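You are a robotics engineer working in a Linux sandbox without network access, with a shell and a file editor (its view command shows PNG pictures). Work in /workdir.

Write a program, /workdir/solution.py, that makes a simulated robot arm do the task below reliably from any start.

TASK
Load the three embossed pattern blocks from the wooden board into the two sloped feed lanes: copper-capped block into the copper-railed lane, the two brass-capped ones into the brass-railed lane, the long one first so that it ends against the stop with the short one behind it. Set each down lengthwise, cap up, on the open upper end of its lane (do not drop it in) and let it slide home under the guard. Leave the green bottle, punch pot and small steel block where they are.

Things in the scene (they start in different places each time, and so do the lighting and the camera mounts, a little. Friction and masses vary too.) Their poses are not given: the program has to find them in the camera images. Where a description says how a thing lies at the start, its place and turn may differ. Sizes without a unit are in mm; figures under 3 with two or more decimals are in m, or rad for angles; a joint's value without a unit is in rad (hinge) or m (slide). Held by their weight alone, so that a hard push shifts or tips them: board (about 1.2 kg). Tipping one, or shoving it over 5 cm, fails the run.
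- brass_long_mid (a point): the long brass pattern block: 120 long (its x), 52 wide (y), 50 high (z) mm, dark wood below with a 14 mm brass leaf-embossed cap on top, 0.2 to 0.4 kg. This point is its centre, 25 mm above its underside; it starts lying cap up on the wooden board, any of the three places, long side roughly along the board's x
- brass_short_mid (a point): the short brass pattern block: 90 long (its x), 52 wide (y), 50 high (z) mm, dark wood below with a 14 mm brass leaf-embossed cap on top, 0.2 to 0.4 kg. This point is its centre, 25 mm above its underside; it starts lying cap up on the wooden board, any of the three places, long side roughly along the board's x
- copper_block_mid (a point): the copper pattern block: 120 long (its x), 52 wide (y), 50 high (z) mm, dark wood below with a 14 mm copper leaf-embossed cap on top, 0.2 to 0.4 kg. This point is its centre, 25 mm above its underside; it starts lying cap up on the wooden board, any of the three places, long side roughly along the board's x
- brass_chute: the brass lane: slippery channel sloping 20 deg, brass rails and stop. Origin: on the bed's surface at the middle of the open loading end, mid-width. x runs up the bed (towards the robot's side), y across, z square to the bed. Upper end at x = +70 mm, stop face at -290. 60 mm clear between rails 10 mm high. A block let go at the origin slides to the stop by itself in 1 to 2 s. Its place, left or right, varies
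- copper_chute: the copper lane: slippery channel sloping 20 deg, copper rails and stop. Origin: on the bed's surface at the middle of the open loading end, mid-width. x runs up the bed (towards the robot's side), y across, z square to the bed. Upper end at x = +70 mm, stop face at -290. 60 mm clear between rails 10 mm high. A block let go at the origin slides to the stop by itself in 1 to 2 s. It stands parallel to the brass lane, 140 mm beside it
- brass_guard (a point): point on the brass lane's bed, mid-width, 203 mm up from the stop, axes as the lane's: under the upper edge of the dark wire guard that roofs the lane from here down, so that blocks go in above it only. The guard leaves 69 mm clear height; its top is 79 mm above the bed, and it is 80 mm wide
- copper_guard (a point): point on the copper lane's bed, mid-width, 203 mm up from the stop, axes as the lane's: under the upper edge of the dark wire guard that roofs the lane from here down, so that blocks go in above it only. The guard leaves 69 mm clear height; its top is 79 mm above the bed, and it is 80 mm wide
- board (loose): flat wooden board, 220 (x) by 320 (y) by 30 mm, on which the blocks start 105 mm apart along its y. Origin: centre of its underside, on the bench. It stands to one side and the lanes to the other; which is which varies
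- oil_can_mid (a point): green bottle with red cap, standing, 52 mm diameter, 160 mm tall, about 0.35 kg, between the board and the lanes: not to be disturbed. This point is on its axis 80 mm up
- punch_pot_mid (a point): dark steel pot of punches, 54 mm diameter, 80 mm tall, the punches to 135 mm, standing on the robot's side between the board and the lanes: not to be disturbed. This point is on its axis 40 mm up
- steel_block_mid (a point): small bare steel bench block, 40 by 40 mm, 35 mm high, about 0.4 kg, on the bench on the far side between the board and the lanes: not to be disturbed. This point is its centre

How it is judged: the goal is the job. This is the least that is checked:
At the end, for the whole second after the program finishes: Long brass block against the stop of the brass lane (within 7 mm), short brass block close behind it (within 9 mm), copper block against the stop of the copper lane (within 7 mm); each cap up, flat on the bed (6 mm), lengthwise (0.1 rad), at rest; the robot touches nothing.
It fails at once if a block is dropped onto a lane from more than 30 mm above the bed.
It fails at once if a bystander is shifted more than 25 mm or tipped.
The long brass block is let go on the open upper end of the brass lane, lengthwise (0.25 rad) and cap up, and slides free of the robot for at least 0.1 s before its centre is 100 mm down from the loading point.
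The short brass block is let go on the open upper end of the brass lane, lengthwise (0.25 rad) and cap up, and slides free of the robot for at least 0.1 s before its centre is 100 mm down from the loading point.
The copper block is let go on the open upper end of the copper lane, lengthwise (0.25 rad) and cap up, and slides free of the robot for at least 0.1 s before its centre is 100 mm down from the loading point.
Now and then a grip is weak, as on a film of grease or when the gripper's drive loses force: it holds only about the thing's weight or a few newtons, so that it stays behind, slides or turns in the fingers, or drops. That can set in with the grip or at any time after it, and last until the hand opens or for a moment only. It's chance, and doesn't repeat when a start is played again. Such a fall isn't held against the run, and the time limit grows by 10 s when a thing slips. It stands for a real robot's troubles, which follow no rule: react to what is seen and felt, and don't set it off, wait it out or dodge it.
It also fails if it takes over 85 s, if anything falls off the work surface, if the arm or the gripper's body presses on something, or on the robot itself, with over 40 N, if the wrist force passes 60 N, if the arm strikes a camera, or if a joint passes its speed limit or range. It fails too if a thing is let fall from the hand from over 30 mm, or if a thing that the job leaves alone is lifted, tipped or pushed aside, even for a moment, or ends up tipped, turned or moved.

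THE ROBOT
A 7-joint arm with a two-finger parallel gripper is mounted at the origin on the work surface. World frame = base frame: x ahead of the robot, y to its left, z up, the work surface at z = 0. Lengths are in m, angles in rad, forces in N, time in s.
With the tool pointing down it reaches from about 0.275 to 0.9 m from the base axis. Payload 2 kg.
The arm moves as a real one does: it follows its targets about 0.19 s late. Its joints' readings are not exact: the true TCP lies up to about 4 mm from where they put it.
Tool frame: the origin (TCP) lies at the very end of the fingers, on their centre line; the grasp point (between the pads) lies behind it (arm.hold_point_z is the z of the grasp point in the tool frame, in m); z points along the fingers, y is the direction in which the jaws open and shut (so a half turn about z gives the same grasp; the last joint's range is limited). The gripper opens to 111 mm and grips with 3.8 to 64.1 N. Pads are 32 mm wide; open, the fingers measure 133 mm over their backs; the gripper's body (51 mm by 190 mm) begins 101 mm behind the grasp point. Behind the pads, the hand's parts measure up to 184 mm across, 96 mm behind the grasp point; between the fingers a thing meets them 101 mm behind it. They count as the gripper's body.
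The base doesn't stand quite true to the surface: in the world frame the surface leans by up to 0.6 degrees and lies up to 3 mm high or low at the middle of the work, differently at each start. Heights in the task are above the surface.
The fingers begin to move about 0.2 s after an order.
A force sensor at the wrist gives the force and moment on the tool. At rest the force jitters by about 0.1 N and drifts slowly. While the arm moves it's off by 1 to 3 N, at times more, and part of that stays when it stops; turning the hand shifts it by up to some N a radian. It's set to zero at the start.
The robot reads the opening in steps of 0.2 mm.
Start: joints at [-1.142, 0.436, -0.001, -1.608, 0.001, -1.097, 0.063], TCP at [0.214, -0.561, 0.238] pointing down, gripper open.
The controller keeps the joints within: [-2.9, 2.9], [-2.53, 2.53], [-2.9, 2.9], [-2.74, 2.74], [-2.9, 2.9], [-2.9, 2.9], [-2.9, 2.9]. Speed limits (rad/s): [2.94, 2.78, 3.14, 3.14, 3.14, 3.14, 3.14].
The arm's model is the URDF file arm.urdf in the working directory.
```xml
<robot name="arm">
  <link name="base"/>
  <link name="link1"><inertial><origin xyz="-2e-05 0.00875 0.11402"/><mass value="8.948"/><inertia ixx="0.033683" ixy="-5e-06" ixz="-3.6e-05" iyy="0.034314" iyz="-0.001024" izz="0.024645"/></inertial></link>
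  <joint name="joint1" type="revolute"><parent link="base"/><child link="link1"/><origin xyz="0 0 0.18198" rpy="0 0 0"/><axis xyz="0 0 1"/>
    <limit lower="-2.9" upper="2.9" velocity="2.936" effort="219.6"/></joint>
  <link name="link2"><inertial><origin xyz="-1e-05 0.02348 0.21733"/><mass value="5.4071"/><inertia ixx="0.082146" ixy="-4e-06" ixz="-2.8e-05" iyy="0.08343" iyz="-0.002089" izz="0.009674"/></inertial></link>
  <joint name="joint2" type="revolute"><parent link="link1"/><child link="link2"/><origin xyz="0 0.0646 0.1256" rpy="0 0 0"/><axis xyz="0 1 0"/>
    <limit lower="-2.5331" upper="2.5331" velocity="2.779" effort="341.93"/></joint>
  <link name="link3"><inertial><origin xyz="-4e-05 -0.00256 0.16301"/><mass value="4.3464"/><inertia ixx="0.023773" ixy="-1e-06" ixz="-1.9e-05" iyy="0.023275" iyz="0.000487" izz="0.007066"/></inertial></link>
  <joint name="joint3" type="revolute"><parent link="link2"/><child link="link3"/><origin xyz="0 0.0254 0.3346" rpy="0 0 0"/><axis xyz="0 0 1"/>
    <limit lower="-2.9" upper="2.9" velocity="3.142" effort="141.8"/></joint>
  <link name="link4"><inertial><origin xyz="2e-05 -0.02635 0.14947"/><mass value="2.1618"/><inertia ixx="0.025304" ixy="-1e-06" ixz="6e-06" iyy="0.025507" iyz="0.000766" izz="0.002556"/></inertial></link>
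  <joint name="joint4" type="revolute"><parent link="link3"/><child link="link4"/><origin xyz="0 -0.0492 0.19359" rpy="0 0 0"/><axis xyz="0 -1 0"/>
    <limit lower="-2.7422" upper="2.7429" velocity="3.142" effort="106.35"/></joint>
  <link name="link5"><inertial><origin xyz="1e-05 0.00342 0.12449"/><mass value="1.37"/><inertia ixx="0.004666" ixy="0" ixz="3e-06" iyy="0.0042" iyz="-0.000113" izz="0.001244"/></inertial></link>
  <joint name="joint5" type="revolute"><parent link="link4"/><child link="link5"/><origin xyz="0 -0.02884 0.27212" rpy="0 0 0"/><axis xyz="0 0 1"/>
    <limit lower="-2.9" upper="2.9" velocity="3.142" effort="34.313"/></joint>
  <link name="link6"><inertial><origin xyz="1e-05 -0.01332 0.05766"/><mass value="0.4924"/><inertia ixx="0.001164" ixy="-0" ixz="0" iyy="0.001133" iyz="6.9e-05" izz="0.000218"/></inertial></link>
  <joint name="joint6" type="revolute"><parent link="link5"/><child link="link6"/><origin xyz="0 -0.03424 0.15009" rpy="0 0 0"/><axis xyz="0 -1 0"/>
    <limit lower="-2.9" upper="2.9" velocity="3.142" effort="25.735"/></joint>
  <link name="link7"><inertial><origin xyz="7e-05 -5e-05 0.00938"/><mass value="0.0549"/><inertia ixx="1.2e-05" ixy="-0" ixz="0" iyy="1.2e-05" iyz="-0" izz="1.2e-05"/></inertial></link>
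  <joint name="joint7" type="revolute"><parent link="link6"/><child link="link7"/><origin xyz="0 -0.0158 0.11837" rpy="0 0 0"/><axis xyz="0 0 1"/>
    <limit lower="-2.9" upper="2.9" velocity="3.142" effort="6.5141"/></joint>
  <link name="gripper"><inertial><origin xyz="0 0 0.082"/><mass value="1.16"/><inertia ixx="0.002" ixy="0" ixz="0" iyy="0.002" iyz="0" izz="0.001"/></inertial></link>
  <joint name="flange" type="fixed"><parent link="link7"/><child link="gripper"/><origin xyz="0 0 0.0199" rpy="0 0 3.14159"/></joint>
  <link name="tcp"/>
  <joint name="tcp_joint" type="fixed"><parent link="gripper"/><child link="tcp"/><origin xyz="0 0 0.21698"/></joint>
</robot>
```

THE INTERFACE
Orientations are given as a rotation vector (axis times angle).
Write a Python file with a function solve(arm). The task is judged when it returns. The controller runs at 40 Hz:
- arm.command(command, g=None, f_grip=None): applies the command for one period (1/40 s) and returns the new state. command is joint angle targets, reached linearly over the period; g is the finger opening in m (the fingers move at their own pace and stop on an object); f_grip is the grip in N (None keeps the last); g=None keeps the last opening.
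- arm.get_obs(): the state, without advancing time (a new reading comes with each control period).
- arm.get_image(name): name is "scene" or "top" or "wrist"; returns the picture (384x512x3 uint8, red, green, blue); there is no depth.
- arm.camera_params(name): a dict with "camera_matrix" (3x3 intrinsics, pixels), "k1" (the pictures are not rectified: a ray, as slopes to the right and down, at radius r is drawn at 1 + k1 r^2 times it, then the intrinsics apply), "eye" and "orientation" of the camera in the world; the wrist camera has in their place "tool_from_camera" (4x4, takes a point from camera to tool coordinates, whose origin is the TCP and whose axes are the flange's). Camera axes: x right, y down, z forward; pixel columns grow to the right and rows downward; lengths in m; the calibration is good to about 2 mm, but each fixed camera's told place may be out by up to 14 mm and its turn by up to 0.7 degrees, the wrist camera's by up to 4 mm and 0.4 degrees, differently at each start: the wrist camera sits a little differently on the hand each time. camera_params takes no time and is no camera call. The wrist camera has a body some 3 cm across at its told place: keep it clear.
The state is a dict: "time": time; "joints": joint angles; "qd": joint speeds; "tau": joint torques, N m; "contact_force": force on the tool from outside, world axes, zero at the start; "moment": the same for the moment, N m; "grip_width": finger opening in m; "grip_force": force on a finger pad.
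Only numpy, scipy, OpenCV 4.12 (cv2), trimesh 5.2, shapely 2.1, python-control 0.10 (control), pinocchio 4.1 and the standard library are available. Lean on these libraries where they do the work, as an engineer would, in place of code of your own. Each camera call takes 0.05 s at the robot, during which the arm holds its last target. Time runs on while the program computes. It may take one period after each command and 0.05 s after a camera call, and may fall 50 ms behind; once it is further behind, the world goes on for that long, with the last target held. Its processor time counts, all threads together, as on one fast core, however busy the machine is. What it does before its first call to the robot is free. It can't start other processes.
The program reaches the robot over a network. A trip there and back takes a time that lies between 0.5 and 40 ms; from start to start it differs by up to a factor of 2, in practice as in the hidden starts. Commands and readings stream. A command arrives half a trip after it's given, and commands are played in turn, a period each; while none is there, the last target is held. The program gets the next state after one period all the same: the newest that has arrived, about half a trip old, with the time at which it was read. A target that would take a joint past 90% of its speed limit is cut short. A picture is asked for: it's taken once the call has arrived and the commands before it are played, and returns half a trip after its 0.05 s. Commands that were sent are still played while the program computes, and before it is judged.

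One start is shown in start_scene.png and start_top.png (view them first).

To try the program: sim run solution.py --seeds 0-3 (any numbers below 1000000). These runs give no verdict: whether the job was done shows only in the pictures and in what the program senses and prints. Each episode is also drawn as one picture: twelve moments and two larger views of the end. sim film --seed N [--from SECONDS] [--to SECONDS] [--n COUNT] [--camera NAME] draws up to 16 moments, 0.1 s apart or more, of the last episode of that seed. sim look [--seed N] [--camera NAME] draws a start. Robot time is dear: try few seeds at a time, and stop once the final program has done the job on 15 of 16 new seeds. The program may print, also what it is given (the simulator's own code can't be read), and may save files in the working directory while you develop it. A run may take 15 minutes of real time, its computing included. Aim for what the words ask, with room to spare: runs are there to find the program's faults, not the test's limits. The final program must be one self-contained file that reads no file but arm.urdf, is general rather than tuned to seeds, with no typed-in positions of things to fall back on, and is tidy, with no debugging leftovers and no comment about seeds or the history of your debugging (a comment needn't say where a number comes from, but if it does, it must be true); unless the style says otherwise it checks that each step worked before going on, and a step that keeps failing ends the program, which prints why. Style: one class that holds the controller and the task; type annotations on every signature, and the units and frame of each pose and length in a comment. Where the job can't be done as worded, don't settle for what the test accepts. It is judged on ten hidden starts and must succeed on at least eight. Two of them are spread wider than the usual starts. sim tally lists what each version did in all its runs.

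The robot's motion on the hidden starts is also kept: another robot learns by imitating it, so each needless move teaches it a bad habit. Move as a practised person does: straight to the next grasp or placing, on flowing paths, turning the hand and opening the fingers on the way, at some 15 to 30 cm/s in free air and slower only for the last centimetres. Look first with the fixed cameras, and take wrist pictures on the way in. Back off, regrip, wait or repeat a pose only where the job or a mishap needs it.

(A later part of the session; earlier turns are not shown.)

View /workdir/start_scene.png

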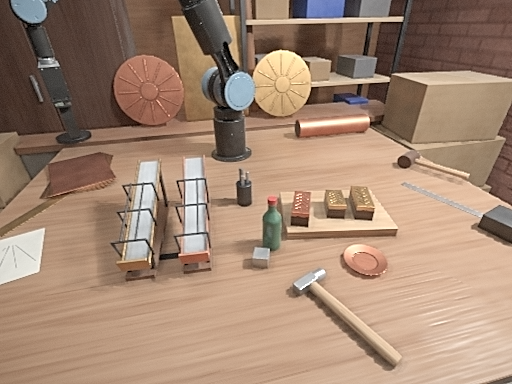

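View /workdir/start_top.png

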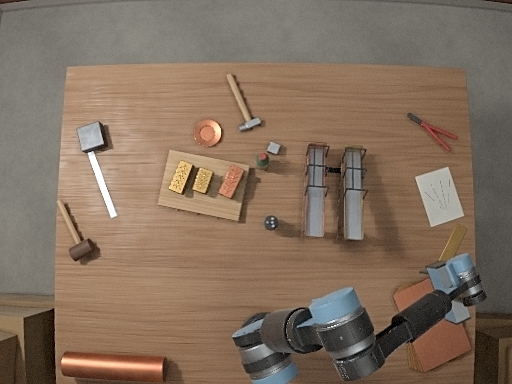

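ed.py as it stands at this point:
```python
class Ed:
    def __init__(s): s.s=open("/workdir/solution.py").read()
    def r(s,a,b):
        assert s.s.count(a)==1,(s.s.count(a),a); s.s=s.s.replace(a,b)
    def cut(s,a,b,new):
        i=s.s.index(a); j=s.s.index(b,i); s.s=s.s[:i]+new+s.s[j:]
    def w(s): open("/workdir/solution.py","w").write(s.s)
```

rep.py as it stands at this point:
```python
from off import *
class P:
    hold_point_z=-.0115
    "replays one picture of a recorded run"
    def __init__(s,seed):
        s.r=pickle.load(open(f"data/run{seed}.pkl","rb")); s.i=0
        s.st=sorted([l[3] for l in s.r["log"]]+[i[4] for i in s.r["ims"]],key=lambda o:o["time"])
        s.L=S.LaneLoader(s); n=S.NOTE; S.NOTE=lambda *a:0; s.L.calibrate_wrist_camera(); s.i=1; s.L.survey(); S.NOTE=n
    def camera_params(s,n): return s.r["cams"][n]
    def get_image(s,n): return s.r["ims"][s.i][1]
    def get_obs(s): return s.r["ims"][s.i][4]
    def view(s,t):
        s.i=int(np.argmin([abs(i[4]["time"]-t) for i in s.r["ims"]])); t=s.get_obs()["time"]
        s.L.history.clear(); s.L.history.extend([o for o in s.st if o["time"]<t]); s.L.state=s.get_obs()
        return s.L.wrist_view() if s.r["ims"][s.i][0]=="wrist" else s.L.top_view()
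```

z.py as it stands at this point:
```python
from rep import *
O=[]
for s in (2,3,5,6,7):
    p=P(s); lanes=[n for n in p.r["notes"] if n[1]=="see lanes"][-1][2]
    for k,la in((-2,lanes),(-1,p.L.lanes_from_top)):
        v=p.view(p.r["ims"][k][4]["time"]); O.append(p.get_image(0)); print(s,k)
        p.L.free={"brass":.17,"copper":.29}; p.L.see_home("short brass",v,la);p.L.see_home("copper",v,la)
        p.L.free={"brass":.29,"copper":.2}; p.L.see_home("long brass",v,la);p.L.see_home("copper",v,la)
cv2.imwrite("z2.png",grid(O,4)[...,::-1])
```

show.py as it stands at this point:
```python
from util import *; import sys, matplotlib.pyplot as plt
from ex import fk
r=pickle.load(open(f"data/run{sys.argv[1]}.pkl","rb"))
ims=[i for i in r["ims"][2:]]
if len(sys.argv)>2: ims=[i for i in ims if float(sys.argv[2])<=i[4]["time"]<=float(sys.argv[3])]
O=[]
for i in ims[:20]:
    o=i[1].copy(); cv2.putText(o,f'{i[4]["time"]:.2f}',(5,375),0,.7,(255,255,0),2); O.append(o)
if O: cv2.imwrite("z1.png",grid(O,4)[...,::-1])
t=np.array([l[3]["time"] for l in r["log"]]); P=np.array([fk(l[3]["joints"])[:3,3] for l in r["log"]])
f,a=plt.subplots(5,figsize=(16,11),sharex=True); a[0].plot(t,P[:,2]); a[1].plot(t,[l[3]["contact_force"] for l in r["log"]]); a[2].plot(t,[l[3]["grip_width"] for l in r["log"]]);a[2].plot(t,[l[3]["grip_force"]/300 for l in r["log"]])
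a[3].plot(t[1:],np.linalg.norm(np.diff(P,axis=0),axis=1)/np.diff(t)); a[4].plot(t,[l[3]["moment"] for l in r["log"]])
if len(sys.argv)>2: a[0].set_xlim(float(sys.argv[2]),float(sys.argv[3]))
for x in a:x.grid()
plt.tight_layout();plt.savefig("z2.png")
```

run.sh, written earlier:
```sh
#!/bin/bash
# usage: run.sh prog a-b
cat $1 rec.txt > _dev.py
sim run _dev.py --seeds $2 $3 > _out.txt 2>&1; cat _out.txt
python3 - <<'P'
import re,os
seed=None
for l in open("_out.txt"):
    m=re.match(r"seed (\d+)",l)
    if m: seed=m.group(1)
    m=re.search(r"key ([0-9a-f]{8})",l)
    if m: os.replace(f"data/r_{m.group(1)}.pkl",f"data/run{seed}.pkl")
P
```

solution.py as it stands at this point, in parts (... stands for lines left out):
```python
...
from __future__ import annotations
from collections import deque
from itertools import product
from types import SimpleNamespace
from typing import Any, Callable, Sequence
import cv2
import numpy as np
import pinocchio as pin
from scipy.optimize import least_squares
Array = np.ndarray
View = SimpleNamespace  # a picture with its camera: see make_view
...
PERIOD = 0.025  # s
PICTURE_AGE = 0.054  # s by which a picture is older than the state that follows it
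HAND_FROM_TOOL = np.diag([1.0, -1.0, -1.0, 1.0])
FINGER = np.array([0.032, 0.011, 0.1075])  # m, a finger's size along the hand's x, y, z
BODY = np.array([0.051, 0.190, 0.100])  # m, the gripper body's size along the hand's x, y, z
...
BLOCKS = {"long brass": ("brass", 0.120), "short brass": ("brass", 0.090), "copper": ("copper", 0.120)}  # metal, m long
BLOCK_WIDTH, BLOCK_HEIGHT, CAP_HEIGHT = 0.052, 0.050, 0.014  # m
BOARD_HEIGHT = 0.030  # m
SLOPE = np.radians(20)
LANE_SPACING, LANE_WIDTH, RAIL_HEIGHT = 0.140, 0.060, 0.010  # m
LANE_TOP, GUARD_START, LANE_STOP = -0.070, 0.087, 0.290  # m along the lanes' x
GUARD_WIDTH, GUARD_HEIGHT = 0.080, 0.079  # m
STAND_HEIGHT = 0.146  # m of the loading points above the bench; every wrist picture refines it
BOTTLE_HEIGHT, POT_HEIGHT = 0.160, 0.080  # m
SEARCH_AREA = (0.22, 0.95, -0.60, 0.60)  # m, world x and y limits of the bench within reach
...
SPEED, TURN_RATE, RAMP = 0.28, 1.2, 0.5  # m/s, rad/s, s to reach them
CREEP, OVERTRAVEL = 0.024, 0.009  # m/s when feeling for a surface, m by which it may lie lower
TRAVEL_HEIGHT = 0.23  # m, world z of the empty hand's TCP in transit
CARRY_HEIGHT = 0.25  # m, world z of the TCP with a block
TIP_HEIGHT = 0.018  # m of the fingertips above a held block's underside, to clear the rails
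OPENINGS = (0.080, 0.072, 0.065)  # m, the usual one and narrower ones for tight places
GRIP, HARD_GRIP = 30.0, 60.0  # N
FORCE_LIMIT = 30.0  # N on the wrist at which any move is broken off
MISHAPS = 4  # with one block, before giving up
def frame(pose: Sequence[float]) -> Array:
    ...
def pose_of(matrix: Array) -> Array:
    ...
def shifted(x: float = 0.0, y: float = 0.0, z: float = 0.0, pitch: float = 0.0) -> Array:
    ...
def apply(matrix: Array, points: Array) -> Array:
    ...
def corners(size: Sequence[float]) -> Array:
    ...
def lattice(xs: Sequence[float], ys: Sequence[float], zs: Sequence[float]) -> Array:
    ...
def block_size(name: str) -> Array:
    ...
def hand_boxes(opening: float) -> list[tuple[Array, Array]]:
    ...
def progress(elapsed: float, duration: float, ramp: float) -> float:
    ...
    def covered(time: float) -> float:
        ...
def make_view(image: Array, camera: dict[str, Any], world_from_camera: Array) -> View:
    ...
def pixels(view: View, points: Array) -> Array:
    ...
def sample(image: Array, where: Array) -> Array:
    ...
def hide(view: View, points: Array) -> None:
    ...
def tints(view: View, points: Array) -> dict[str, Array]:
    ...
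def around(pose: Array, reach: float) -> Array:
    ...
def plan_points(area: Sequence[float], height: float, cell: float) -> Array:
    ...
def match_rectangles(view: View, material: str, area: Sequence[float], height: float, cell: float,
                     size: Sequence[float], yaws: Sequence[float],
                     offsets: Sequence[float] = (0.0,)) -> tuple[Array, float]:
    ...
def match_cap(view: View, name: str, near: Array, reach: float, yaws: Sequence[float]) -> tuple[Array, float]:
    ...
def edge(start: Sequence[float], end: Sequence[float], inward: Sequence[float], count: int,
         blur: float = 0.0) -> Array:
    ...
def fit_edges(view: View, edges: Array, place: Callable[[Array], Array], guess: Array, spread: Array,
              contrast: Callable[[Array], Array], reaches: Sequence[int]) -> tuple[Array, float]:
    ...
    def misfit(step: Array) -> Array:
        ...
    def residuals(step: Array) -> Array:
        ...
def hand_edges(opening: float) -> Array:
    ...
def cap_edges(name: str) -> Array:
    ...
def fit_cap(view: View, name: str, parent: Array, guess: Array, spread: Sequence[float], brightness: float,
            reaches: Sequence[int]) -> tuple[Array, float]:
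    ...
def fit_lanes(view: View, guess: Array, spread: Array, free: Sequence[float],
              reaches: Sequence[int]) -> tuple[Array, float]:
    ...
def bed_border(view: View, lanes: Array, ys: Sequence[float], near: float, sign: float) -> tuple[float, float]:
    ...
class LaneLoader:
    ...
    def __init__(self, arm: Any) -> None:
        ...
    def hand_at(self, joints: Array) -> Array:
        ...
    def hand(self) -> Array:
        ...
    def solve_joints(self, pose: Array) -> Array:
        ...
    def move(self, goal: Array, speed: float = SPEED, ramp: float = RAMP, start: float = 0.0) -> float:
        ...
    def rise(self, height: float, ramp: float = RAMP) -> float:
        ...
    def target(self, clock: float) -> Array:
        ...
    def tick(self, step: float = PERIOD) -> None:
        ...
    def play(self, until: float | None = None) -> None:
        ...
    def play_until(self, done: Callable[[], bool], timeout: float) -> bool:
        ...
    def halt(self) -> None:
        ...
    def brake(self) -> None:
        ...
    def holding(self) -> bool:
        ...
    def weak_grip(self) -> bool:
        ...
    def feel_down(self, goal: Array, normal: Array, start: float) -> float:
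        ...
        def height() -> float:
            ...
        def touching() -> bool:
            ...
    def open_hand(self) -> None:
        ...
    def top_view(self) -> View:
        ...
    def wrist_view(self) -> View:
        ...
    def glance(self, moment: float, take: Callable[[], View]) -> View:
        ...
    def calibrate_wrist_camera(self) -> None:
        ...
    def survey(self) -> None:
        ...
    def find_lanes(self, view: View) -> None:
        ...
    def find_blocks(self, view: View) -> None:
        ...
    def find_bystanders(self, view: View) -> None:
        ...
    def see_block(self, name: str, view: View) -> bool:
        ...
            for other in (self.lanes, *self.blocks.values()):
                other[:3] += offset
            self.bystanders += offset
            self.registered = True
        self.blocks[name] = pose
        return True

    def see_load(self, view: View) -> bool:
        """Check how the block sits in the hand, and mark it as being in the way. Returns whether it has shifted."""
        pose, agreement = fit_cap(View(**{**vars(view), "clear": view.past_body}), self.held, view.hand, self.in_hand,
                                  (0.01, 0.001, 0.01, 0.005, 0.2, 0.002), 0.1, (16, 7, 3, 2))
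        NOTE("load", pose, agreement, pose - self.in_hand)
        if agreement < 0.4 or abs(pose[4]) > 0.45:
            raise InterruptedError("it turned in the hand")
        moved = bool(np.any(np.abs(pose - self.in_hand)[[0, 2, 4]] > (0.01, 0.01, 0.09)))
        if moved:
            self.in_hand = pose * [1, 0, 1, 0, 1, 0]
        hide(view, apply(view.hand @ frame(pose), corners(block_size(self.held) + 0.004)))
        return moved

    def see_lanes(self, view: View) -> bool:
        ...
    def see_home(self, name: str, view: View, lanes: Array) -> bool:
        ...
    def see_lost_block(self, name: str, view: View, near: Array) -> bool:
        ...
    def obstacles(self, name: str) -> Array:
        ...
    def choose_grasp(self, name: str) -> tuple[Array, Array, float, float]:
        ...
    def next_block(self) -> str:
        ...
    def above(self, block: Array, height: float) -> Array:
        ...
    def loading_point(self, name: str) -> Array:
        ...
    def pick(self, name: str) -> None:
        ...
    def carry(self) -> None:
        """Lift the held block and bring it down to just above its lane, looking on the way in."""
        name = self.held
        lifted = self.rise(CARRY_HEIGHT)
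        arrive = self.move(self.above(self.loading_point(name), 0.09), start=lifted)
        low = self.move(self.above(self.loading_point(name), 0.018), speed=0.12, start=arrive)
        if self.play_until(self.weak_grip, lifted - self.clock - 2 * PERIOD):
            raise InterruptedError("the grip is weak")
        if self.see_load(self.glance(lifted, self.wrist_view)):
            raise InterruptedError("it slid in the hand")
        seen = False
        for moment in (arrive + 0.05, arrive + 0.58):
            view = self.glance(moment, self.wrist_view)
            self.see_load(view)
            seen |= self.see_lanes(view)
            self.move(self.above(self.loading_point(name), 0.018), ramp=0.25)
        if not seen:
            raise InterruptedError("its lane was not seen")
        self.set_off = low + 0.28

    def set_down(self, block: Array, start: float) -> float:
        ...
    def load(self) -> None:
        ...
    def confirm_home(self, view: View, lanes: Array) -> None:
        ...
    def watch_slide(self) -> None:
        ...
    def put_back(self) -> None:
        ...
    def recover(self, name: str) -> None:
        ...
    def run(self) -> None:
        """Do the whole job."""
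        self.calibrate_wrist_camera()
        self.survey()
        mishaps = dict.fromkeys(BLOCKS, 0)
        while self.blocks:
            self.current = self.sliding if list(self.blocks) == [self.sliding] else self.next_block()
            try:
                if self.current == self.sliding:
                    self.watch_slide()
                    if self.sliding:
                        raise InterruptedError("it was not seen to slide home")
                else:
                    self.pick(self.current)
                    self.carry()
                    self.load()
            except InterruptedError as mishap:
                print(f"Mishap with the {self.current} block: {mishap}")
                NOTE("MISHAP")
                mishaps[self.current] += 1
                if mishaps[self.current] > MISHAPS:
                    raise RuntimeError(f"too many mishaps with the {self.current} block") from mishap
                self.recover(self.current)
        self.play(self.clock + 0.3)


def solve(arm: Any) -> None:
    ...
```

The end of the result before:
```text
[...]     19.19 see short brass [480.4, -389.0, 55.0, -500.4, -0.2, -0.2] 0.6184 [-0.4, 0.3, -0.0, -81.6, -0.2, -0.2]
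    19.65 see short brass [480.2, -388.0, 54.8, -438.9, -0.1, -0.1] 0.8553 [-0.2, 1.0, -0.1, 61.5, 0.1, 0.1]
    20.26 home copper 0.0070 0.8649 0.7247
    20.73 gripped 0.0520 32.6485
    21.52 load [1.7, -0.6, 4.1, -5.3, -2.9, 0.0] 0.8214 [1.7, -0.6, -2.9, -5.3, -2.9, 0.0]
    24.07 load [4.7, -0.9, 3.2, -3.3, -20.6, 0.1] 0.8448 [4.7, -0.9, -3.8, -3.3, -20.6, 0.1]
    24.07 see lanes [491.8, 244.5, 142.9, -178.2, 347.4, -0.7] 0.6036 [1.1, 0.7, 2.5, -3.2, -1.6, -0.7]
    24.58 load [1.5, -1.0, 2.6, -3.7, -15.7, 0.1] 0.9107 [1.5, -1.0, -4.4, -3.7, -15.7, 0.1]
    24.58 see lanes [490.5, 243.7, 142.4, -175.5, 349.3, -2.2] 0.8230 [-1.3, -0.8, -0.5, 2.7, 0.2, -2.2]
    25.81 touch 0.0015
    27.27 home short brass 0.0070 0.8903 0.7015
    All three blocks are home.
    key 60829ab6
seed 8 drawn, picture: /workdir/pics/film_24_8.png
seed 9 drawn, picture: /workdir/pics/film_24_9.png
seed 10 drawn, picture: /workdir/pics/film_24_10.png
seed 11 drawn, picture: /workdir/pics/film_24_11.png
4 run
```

```bash
cd /workdir; python3 - <<'E'
from ed import *; e=Ed()
e.cut('''    def see_load(''','''        pose, agreement = fit_cap(View''','''    def see_load(self, view: View) -> float:
        """Check how the block sits in the hand, and mark it as being in the way.

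        Returns how far it has shifted, as a multiple of what the picture's own error can explain.
        """
''')
e.cut('''        moved = bool(''','''        hide(view, apply(view.hand''','''        shift = (np.abs(pose - self.in_hand)[[0, 2, 4]] / (0.01, 0.01, 0.09)).max()
        if shift > 1:
            self.in_hand = pose * [1, 0, 1, 0, 1, 0]
''')
e.r("return moved","return shift")
e.r("if self.see_load(self.glance(lifted, self.wrist_view)):","if self.see_load(self.glance(lifted, self.wrist_view)) > 1.5:")
e.r("self.play(self.clock + 0.3)","self.play(self.clock + 0.4)")
e.w()
s=open("rec.txt").read()
s=s.replace('''        o=s.a.command(q,g=g,f_grip=f_grip); s.log''','''        s.k=getattr(s,"k",None); s.n=getattr(s,"n",-1)
        inj=INJECT.get(s.n) if s.k is not None else None
        act=inj and inj[0]<=s.k*.025<inj[0]+inj[1] and g==0
        o=s.a.command(q,g=inj[2] if act else g,f_grip=inj[3] if act and len(inj)>3 else f_grip)
        if s.k is not None: s.k+=1
        if g==0 and s.k is None and o["grip_force"]>21: s.k=0; s.n+=1
        if g>0: s.k=None
        if inj and len(inj)<4 and s.k and inj[0]<=s.k*.025<inj[0]+inj[1]+.3 and o["grip_width"]>.05: o=dict(o,grip_width=.052,grip_force=30.)
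        s.log''').replace("NOTES=[]\n","NOTES=[]\nINJECT={}\n")
open("rec.txt","w").write(s)
s=open("run.sh").read()
s=s.replace("sim run _dev.py --seeds $2 $3",'[ -n "$3" ] && echo "INJECT=$3" >> _dev.py\nsim run _dev.py --seeds $2')
open("run.sh","w").write(s)
E
F='calib|pairings|bystanders|^    0\.[0-9]+ |see lanes'
./run.sh solution.py 12-12 "{0:(0,.5,.055),2:(.5,.3,.055),4:(1.5,.3,.055)}" | cut -c1-140 | grep -vE "$F";  ./run.sh solution.py 13-13 "{0:(.2,.025,.054),2:(1.1,.3,.055),4:(2.3,.3,.055)}" | cut -c1-140 | grep -vE "$F"
```

```text
seed 12: ran (37.64 s)
  peaks (forces smoothed over 0.04 s; joint_speed as a share of its limit): {'wrist_N': 15.35, 'joint_speed': 0.23}
  printed:
    3.31 see long brass [530.7, 192.7, 54.8, 305.6, -0.1, 0.2] 0.7887 [-3.3, -10.3, -0.2, 43.8, -0.1, 0.2]
    3.75 see long brass [530.4, 193.1, 54.5, 314.8, -0.6, 0.1] 0.8947 [-0.2, 0.4, -0.3, 9.2, -0.5, -0.0]
    4.88 gripped 0.0520 29.8904
    Mishap with the long brass block: it slipped out of the hand
    5.67 MISHAP
    7.08 guess [530.7, 193.2, 55.0, 349.1, 0.0, 0.0] 0.5096
    7.08 guess [525.7, 193.2, 25.0, 349.1, 0.0, 0.0] 0.4857
    7.08 guess [535.7, 203.2, 171.0, 349.1, 0.0, 0.0] 0.2470
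    7.08 fit [533.6, 195.0, 62.7, 303.1, -116.7, -22.1] 0.9737
    7.08 fit [530.1, 194.2, 54.8, 309.5, -0.5, -0.1] 0.7895
    7.08 fit [532.8, 194.0, 59.2, 310.3, -86.7, -38.3] 0.9474
    7.08 fit [528.1, 194.6, 25.1, 326.3, 0.0, -0.0] 0.5000
    7.08 fit [537.5, 195.3, 168.6, 304.9, -81.2, -473.0] 0.4737
    7.08 grasp long brass [534.5, 195.1, 55.8, 303.1, -116.7, -22.1] [0.0, 0.0, 7.0, 0.0, -0.0, 0.0] 0.0800 0.0000
    10.00 gripped 0.0520 29.8856
    10.77 load [-3.9, 0.5, 1.5, 0.5, 118.0, -0.0] 0.9792 [-3.5, 0.5, -1.6, 0.5, 118.1, -0.0]
    12.16 load [-2.4, 0.5, 1.8, 1.4, 141.3, -0.0] 0.9200 [1.5, 0.5, 0.3, 1.4, 23.3, -0.0]
    12.70 load [-2.0, 0.5, 1.2, 1.3, 115.1, -0.0] 0.9000 [2.0, 0.5, -0.3, 1.3, -2.8, -0.0]
    13.82 touch 0.0036
    14.10 grasp copper [535.2, 326.2, 48.0, 209.4, -0.0, 0.0] [0.0, 0.0, 7.0, 0.0, -0.0, 0.0] 0.0800 0.0000
    16.47 see copper [531.8, 327.4, 55.1, 247.7, -0.1, 0.2] 0.9836 [-3.4, 1.3, 0.1, 38.3, -0.1, 0.2]
    16.93 see copper [531.2, 328.3, 55.1, 247.9, -0.3, 0.2] 0.8289 [-0.6, 0.8, 0.0, 0.2, -0.3, 0.0]
    17.55 home long brass 0.0070 0.8681 0.7401
    18.07 gripped 0.0518 29.9896
    18.86 load [2.1, 0.6, 10.2, -2.7, 19.2, -0.1] 0.8542 [2.1, 0.6, 3.2, -2.7, 19.2, -0.1]
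    Mishap with the copper block: it slipped out of the hand
    19.23 MISHAP
    20.70 guess [518.6, 296.4, 55.0, 349.1, 0.0, 0.0] 0.6683
    20.70 guess [508.6, 301.4, 25.0, 349.1, 0.0, 0.0] 0.6567
    20.70 guess [663.6, 316.4, 171.0, 1396.3, 0.0, 0.0] 0.3566
    20.70 fit [515.1, 299.4, 56.1, 250.5, -44.5, 44.4] 1.0000
    20.70 fit [514.1, 298.2, 55.0, 258.8, -0.6, 0.4] 0.9180
    20.70 fit [513.8, 300.3, 54.3, 253.2, -23.0, 85.9] 1.0000
    20.70 fit [508.4, 302.3, 25.3, 308.4, -0.1, 0.2] 0.5000
    20.70 fit [665.9, 311.8, 170.4, 1392.4, 186.3, -105.2] 0.3750
    20.70 grasp copper [514.1, 298.2, 48.0, 258.8, -0.6, 0.4] [0.0, 0.0, 7.0, 0.0, -0.0, 0.0] 0.0800 0.0000
    21.43 see copper [514.5, 296.7, 54.9, 258.5, -1.1, 0.5] 0.9710 [0.4, -1.6, -0.1, -0.2, -0.4, 0.1]
    21.88 see copper [514.0, 297.7, 54.6, 250.3, -1.7, 0.5] 0.9211 [-0.5, 1.0, -0.3, -8.2, -0.7, -0.0]
    23.00 gripped 0.0518 29.9903
    23.79 load [2.3, 0.6, 10.3, -2.1, 15.5, -0.1] 0.8333 [2.3, 0.6, 3.3, -2.1, 15.5, -0.1]
    25.11 load [1.6, 0.7, 10.7, -2.8, 19.1, -0.1] 0.8958 [1.6, 0.7, 3.7, -2.8, 19.1, -0.1]
    25.65 load [1.7, 0.7, 10.5, -2.0, 7.7, -0.1] 0.9167 [1.7, 0.7, 3.5, -2.0, 7.7, -0.1]
    26.95 touch -0.0008
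    27.23 grasp short brass [481.7, 417.7, 48.0, 0.0, -0.0, 0.0] [0.0, 0.0, 7.0, 0.0, -0.0, 0.0] 0.0800 0.0000
    29.43 see short brass [481.5, 416.7, 55.1, 33.9, -0.2, 0.2] 0.9483 [-0.2, -1.0, 0.1, 33.9, -0.2, 0.2]
    29.90 see short brass [482.2, 419.9, 55.3, 47.9, -0.2, 0.2] 0.9474 [0.8, 3.3, 0.2, 14.0, -0.1, 0.0]
    30.51 home copper 0.0130 0.8688 0.7440
    31.03 gripped 0.0518 29.9923
    31.82 load [3.6, 0.7, 9.6, -2.6, 11.3, -0.1] 0.9074 [3.6, 0.7, 2.6, -2.6, 11.3, -0.1]
    Mishap with the short brass block: it slipped out of the hand
    33.20 MISHAP
    34.67 guess [509.5, 60.5, 55.0, 0.0, 0.0, 0.0] 0.2964
    34.67 guess [494.5, 60.5, 25.0, 0.0, 0.0, 0.0] 0.3431
    34.67 guess [559.5, 75.5, 171.0, 1396.3, 0.0, 0.0] 0.1408
    34.67 fit [512.2, 52.7, 67.3, -9.4, -77.6, -331.7] 0.4342
    34.67 fit [505.7, 58.4, 54.8, -62.7, -0.3, -0.0] 0.3421
    34.67 fit [493.5, 56.8, 32.7, -85.6, 151.9, -157.6] 0.4605
    34.67 fit [491.1, 60.4, 25.3, -79.7, 0.2, 0.0] 0.4079
    36.33 guess [494.5, 60.5, 55.0, 1396.3, 0.0, 0.0] 0.1690
    36.33 guess [499.5, 55.5, 25.0, -523.6, 0.0, 0.0] 0.1935
    36.33 guess [524.5, 105.5, 171.0, 872.7, 0.0, 0.0] 0.0904
    Stopped: the short brass block does not lie cap up where it can be taken
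    key c0d1e2b6
seed 12 drawn, picture: /workdir/pics/film_25_12.png
1 run
seed 13: ran (38.34 s, 0.1 s of it while the program computed)
  peaks (forces smoothed over 0.04 s; joint_speed as a share of its limit): {'wrist_N': 24.36, 'joint_speed': 0.33}
  printed:
    2.90 see copper [537.7, 43.4, 55.4, -110.0, 0.2, 0.1] 0.9683 [-18.3, -10.1, 0.4, -5.2, 0.2, 0.1]
    3.34 see copper [537.1, 44.9, 55.8, -103.4, 0.9, 0.1] 0.9474 [-0.6, 1.5, 0.5, 6.6, 0.6, 0.0]
    4.44 gripped 0.0518 33.0166
    5.23 load [0.9, 0.5, 1.4, 0.5, 2.4, -0.1] 1.0000 [0.9, 0.5, -5.6, 0.5, 2.4, -0.1]
    6.15 load [1.1, 0.6, 1.7, 0.3, -1.4, -0.1] 0.9423 [1.1, 0.6, -5.3, 0.3, -1.4, -0.1]
    6.69 load [1.5, 0.6, 1.4, 2.3, -17.7, -0.1] 0.8846 [1.5, 0.6, -5.6, 2.3, -17.7, -0.1]
    7.52 touch 0.0110
    7.58 load [0.2, 0.3, 0.3, -5.6, 19.6, -0.0] 0.7255 [0.2, 0.3, -6.7, -5.6, 19.6, -0.0]
    7.58 high [-0.3, -0.1, 10.1, -0.3, -1.0, -0.1]
    7.83 grasp long brass [591.7, 132.9, 48.0, -471.2, 0.0, 0.0] [0.0, 0.0, 7.0, 0.0, -0.0, 0.0] 0.0800 0.0000
    9.63 see long brass [594.5, 136.6, 55.4, -534.7, 0.4, 0.1] 0.9855 [2.8, 3.6, 0.4, -63.5, 0.4, 0.1]
    10.09 see long brass [594.2, 137.7, 55.6, -542.5, 0.8, 0.1] 0.8947 [-0.3, 1.1, 0.3, -7.7, 0.4, 0.0]
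    10.71 home copper 0.0050 0.8934 0.8518
    11.18 gripped 0.0518 32.7278
    11.97 load [1.5, -0.9, 4.0, 0.5, 8.9, 0.1] 0.8200 [1.5, -0.9, -3.0, 0.5, 8.9, 0.1]
    13.74 load [1.7, 0.6, 9.2, 3.2, 15.4, -0.1] 0.8000 [1.7, 0.6, 2.2, 3.2, 15.4, -0.1]
    14.28 load [1.6, -0.8, 3.8, 0.2, 3.2, 0.1] 0.7600 [1.6, -0.8, -3.2, 0.2, 3.2, 0.1]
    15.56 touch 0.0004
    15.81 grasp short brass [641.7, 217.9, 48.0, -104.7, 0.0, 0.0] [0.0, 0.0, 7.0, 0.0, -0.0, 0.0] 0.0800 0.0000
    18.45 see short brass [643.6, 224.3, 54.9, -106.4, -0.1, 0.0] 0.9342 [1.9, 6.4, -0.1, -1.7, -0.1, 0.0]
    18.91 see short brass [641.6, 223.3, 55.2, -108.4, 0.3, 0.0] 0.9605 [-2.0, -1.1, 0.3, -2.0, 0.4, 0.0]
    19.52 home long brass 0.0030 0.9050 0.8302
    19.99 gripped 0.0520 33.1415
    20.77 load [2.8, 0.6, 10.7, 2.5, 5.4, -0.1] 0.9444 [2.8, 0.6, 3.7, 2.5, 5.4, -0.1]
    Mishap with the short brass block: it slipped out of the hand
    21.73 MISHAP
    23.19 guess [556.1, 90.2, 55.0, -523.6, 0.0, 0.0] 0.5858
    23.19 guess [546.1, 100.2, 25.0, -523.6, 0.0, 0.0] 0.5559
    23.19 guess [596.1, 50.2, 171.0, -872.7, 0.0, 0.0] 0.3009
    23.19 fit [551.1, 95.0, 51.6, -594.3, 221.3, 24.3] 0.9868
    23.19 fit [556.8, 89.1, 54.7, -602.7, 0.3, -0.1] 0.6842
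    23.19 fit [550.7, 93.7, 51.9, -579.8, 208.1, -19.6] 0.8816
    23.19 fit [551.8, 96.7, 25.7, -598.0, -0.3, 0.2] 0.5395
    23.24 fit [594.4, 60.0, 148.5, -818.3, -99.6, 246.8] 0.3026
    23.24 grasp short brass [549.9, 96.0, 44.8, -594.3, 221.3, 24.3] [0.0, 0.0, 7.0, 0.0, -0.0, 0.0] 0.0800 0.0000
    23.98 see short brass [551.2, 95.7, 53.1, -605.9, 217.5, 25.2] 0.9552 [0.1, 0.7, 1.5, -11.6, -3.8, 0.8]
    24.43 see short brass [550.2, 94.5, 51.3, -593.2, 210.2, 40.6] 0.8947 [-1.0, -1.2, -1.8, 12.7, -7.3, 15.5]
    25.55 gripped 0.0525 29.5140
    26.37 load [6.9, -0.1, 11.7, -0.9, -169.2, -0.2] 0.6545 [6.9, -0.1, 4.7, -0.9, -169.2, -0.2]
    Mishap with the short brass block: it slid in the hand
    26.37 MISHAP
    29.30 guess [548.3, 94.3, 55.0, -523.6, 0.0, 0.0] 0.6237
    29.30 guess [538.3, 99.3, 25.0, -523.6, 0.0, 0.0] 0.5198
    29.30 guess [613.3, 49.3, 171.0, -872.7, 0.0, 0.0] 0.1732
    29.30 fit [546.4, 96.9, 54.7, -613.0, 148.9, 29.4] 0.8816
    29.30 fit [550.6, 93.1, 54.2, -610.3, -0.0, 0.2] 0.7500
    29.30 fit [550.8, 91.4, 47.8, -589.7, -84.7, -34.0] 0.7105
    29.30 fit [540.3, 97.4, 25.3, -496.8, -0.1, -0.1] 0.3816
    29.30 grasp short brass [550.6, 93.1, 47.2, -610.3, -0.0, 0.2] [0.0, 0.0, 7.0, 0.0, -0.0, 0.0] 0.0800 0.0000
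    30.38 see short brass [544.8, 96.4, 54.3, -603.7, 0.5, 0.2] 0.7763 [-5.8, 3.3, 0.1, 6.6, 0.6, 0.0]
    30.82 see short brass [545.6, 96.3, 54.5, -602.1, 1.1, 0.3] 0.9079 [0.8, -0.1, 0.2, 1.6, 0.6, 0.1]
    31.92 gripped 0.0518 33.5053
    32.71 load [1.9, -0.9, 5.2, 0.6, 2.9, 0.0] 0.7222 [1.9, -0.9, -1.8, 0.6, 2.9, 0.0]
    34.30 load [1.0, -0.6, 5.5, -2.2, 35.2, 0.0] 0.6111 [1.0, -0.6, -1.5, -2.2, 35.2, 0.0]
    34.84 load [4.5, 0.5, 19.5, 1.0, -37.0, -0.0] 0.4231 [4.5, 0.5, 12.5, 1.0, -37.0, -0.0]
    Mishap with the short brass block: it slipped out of the hand
    34.94 MISHAP
    36.61 home short brass 0.0050 0.8730 0.6909
    All three blocks are home.
    key 9d144827
seed 13 drawn, picture: /workdir/pics/film_26_13.png
1 run
```

```bash
cd /workdir; cat > z.py <<'E'
from rep import *
O=[]
for s,t in((12,7.08),(12,34.67),(12,36.33),(13,7.58),(13,23.19),(13,26.37),(13,29.3),(13,34.84)):
    p=P(s); p.view(t); O.append(cv2.resize(p.get_image(0)[:310],None,fx=1.7,fy=1.7,interpolation=cv2.INTER_CUBIC))
cv2.imwrite("z3.png",grid(O,2)[...,::-1])
E
python3 z.py; python3 show.py 13 4 9
```

View /workdir/z3.png

View /workdir/z2.png

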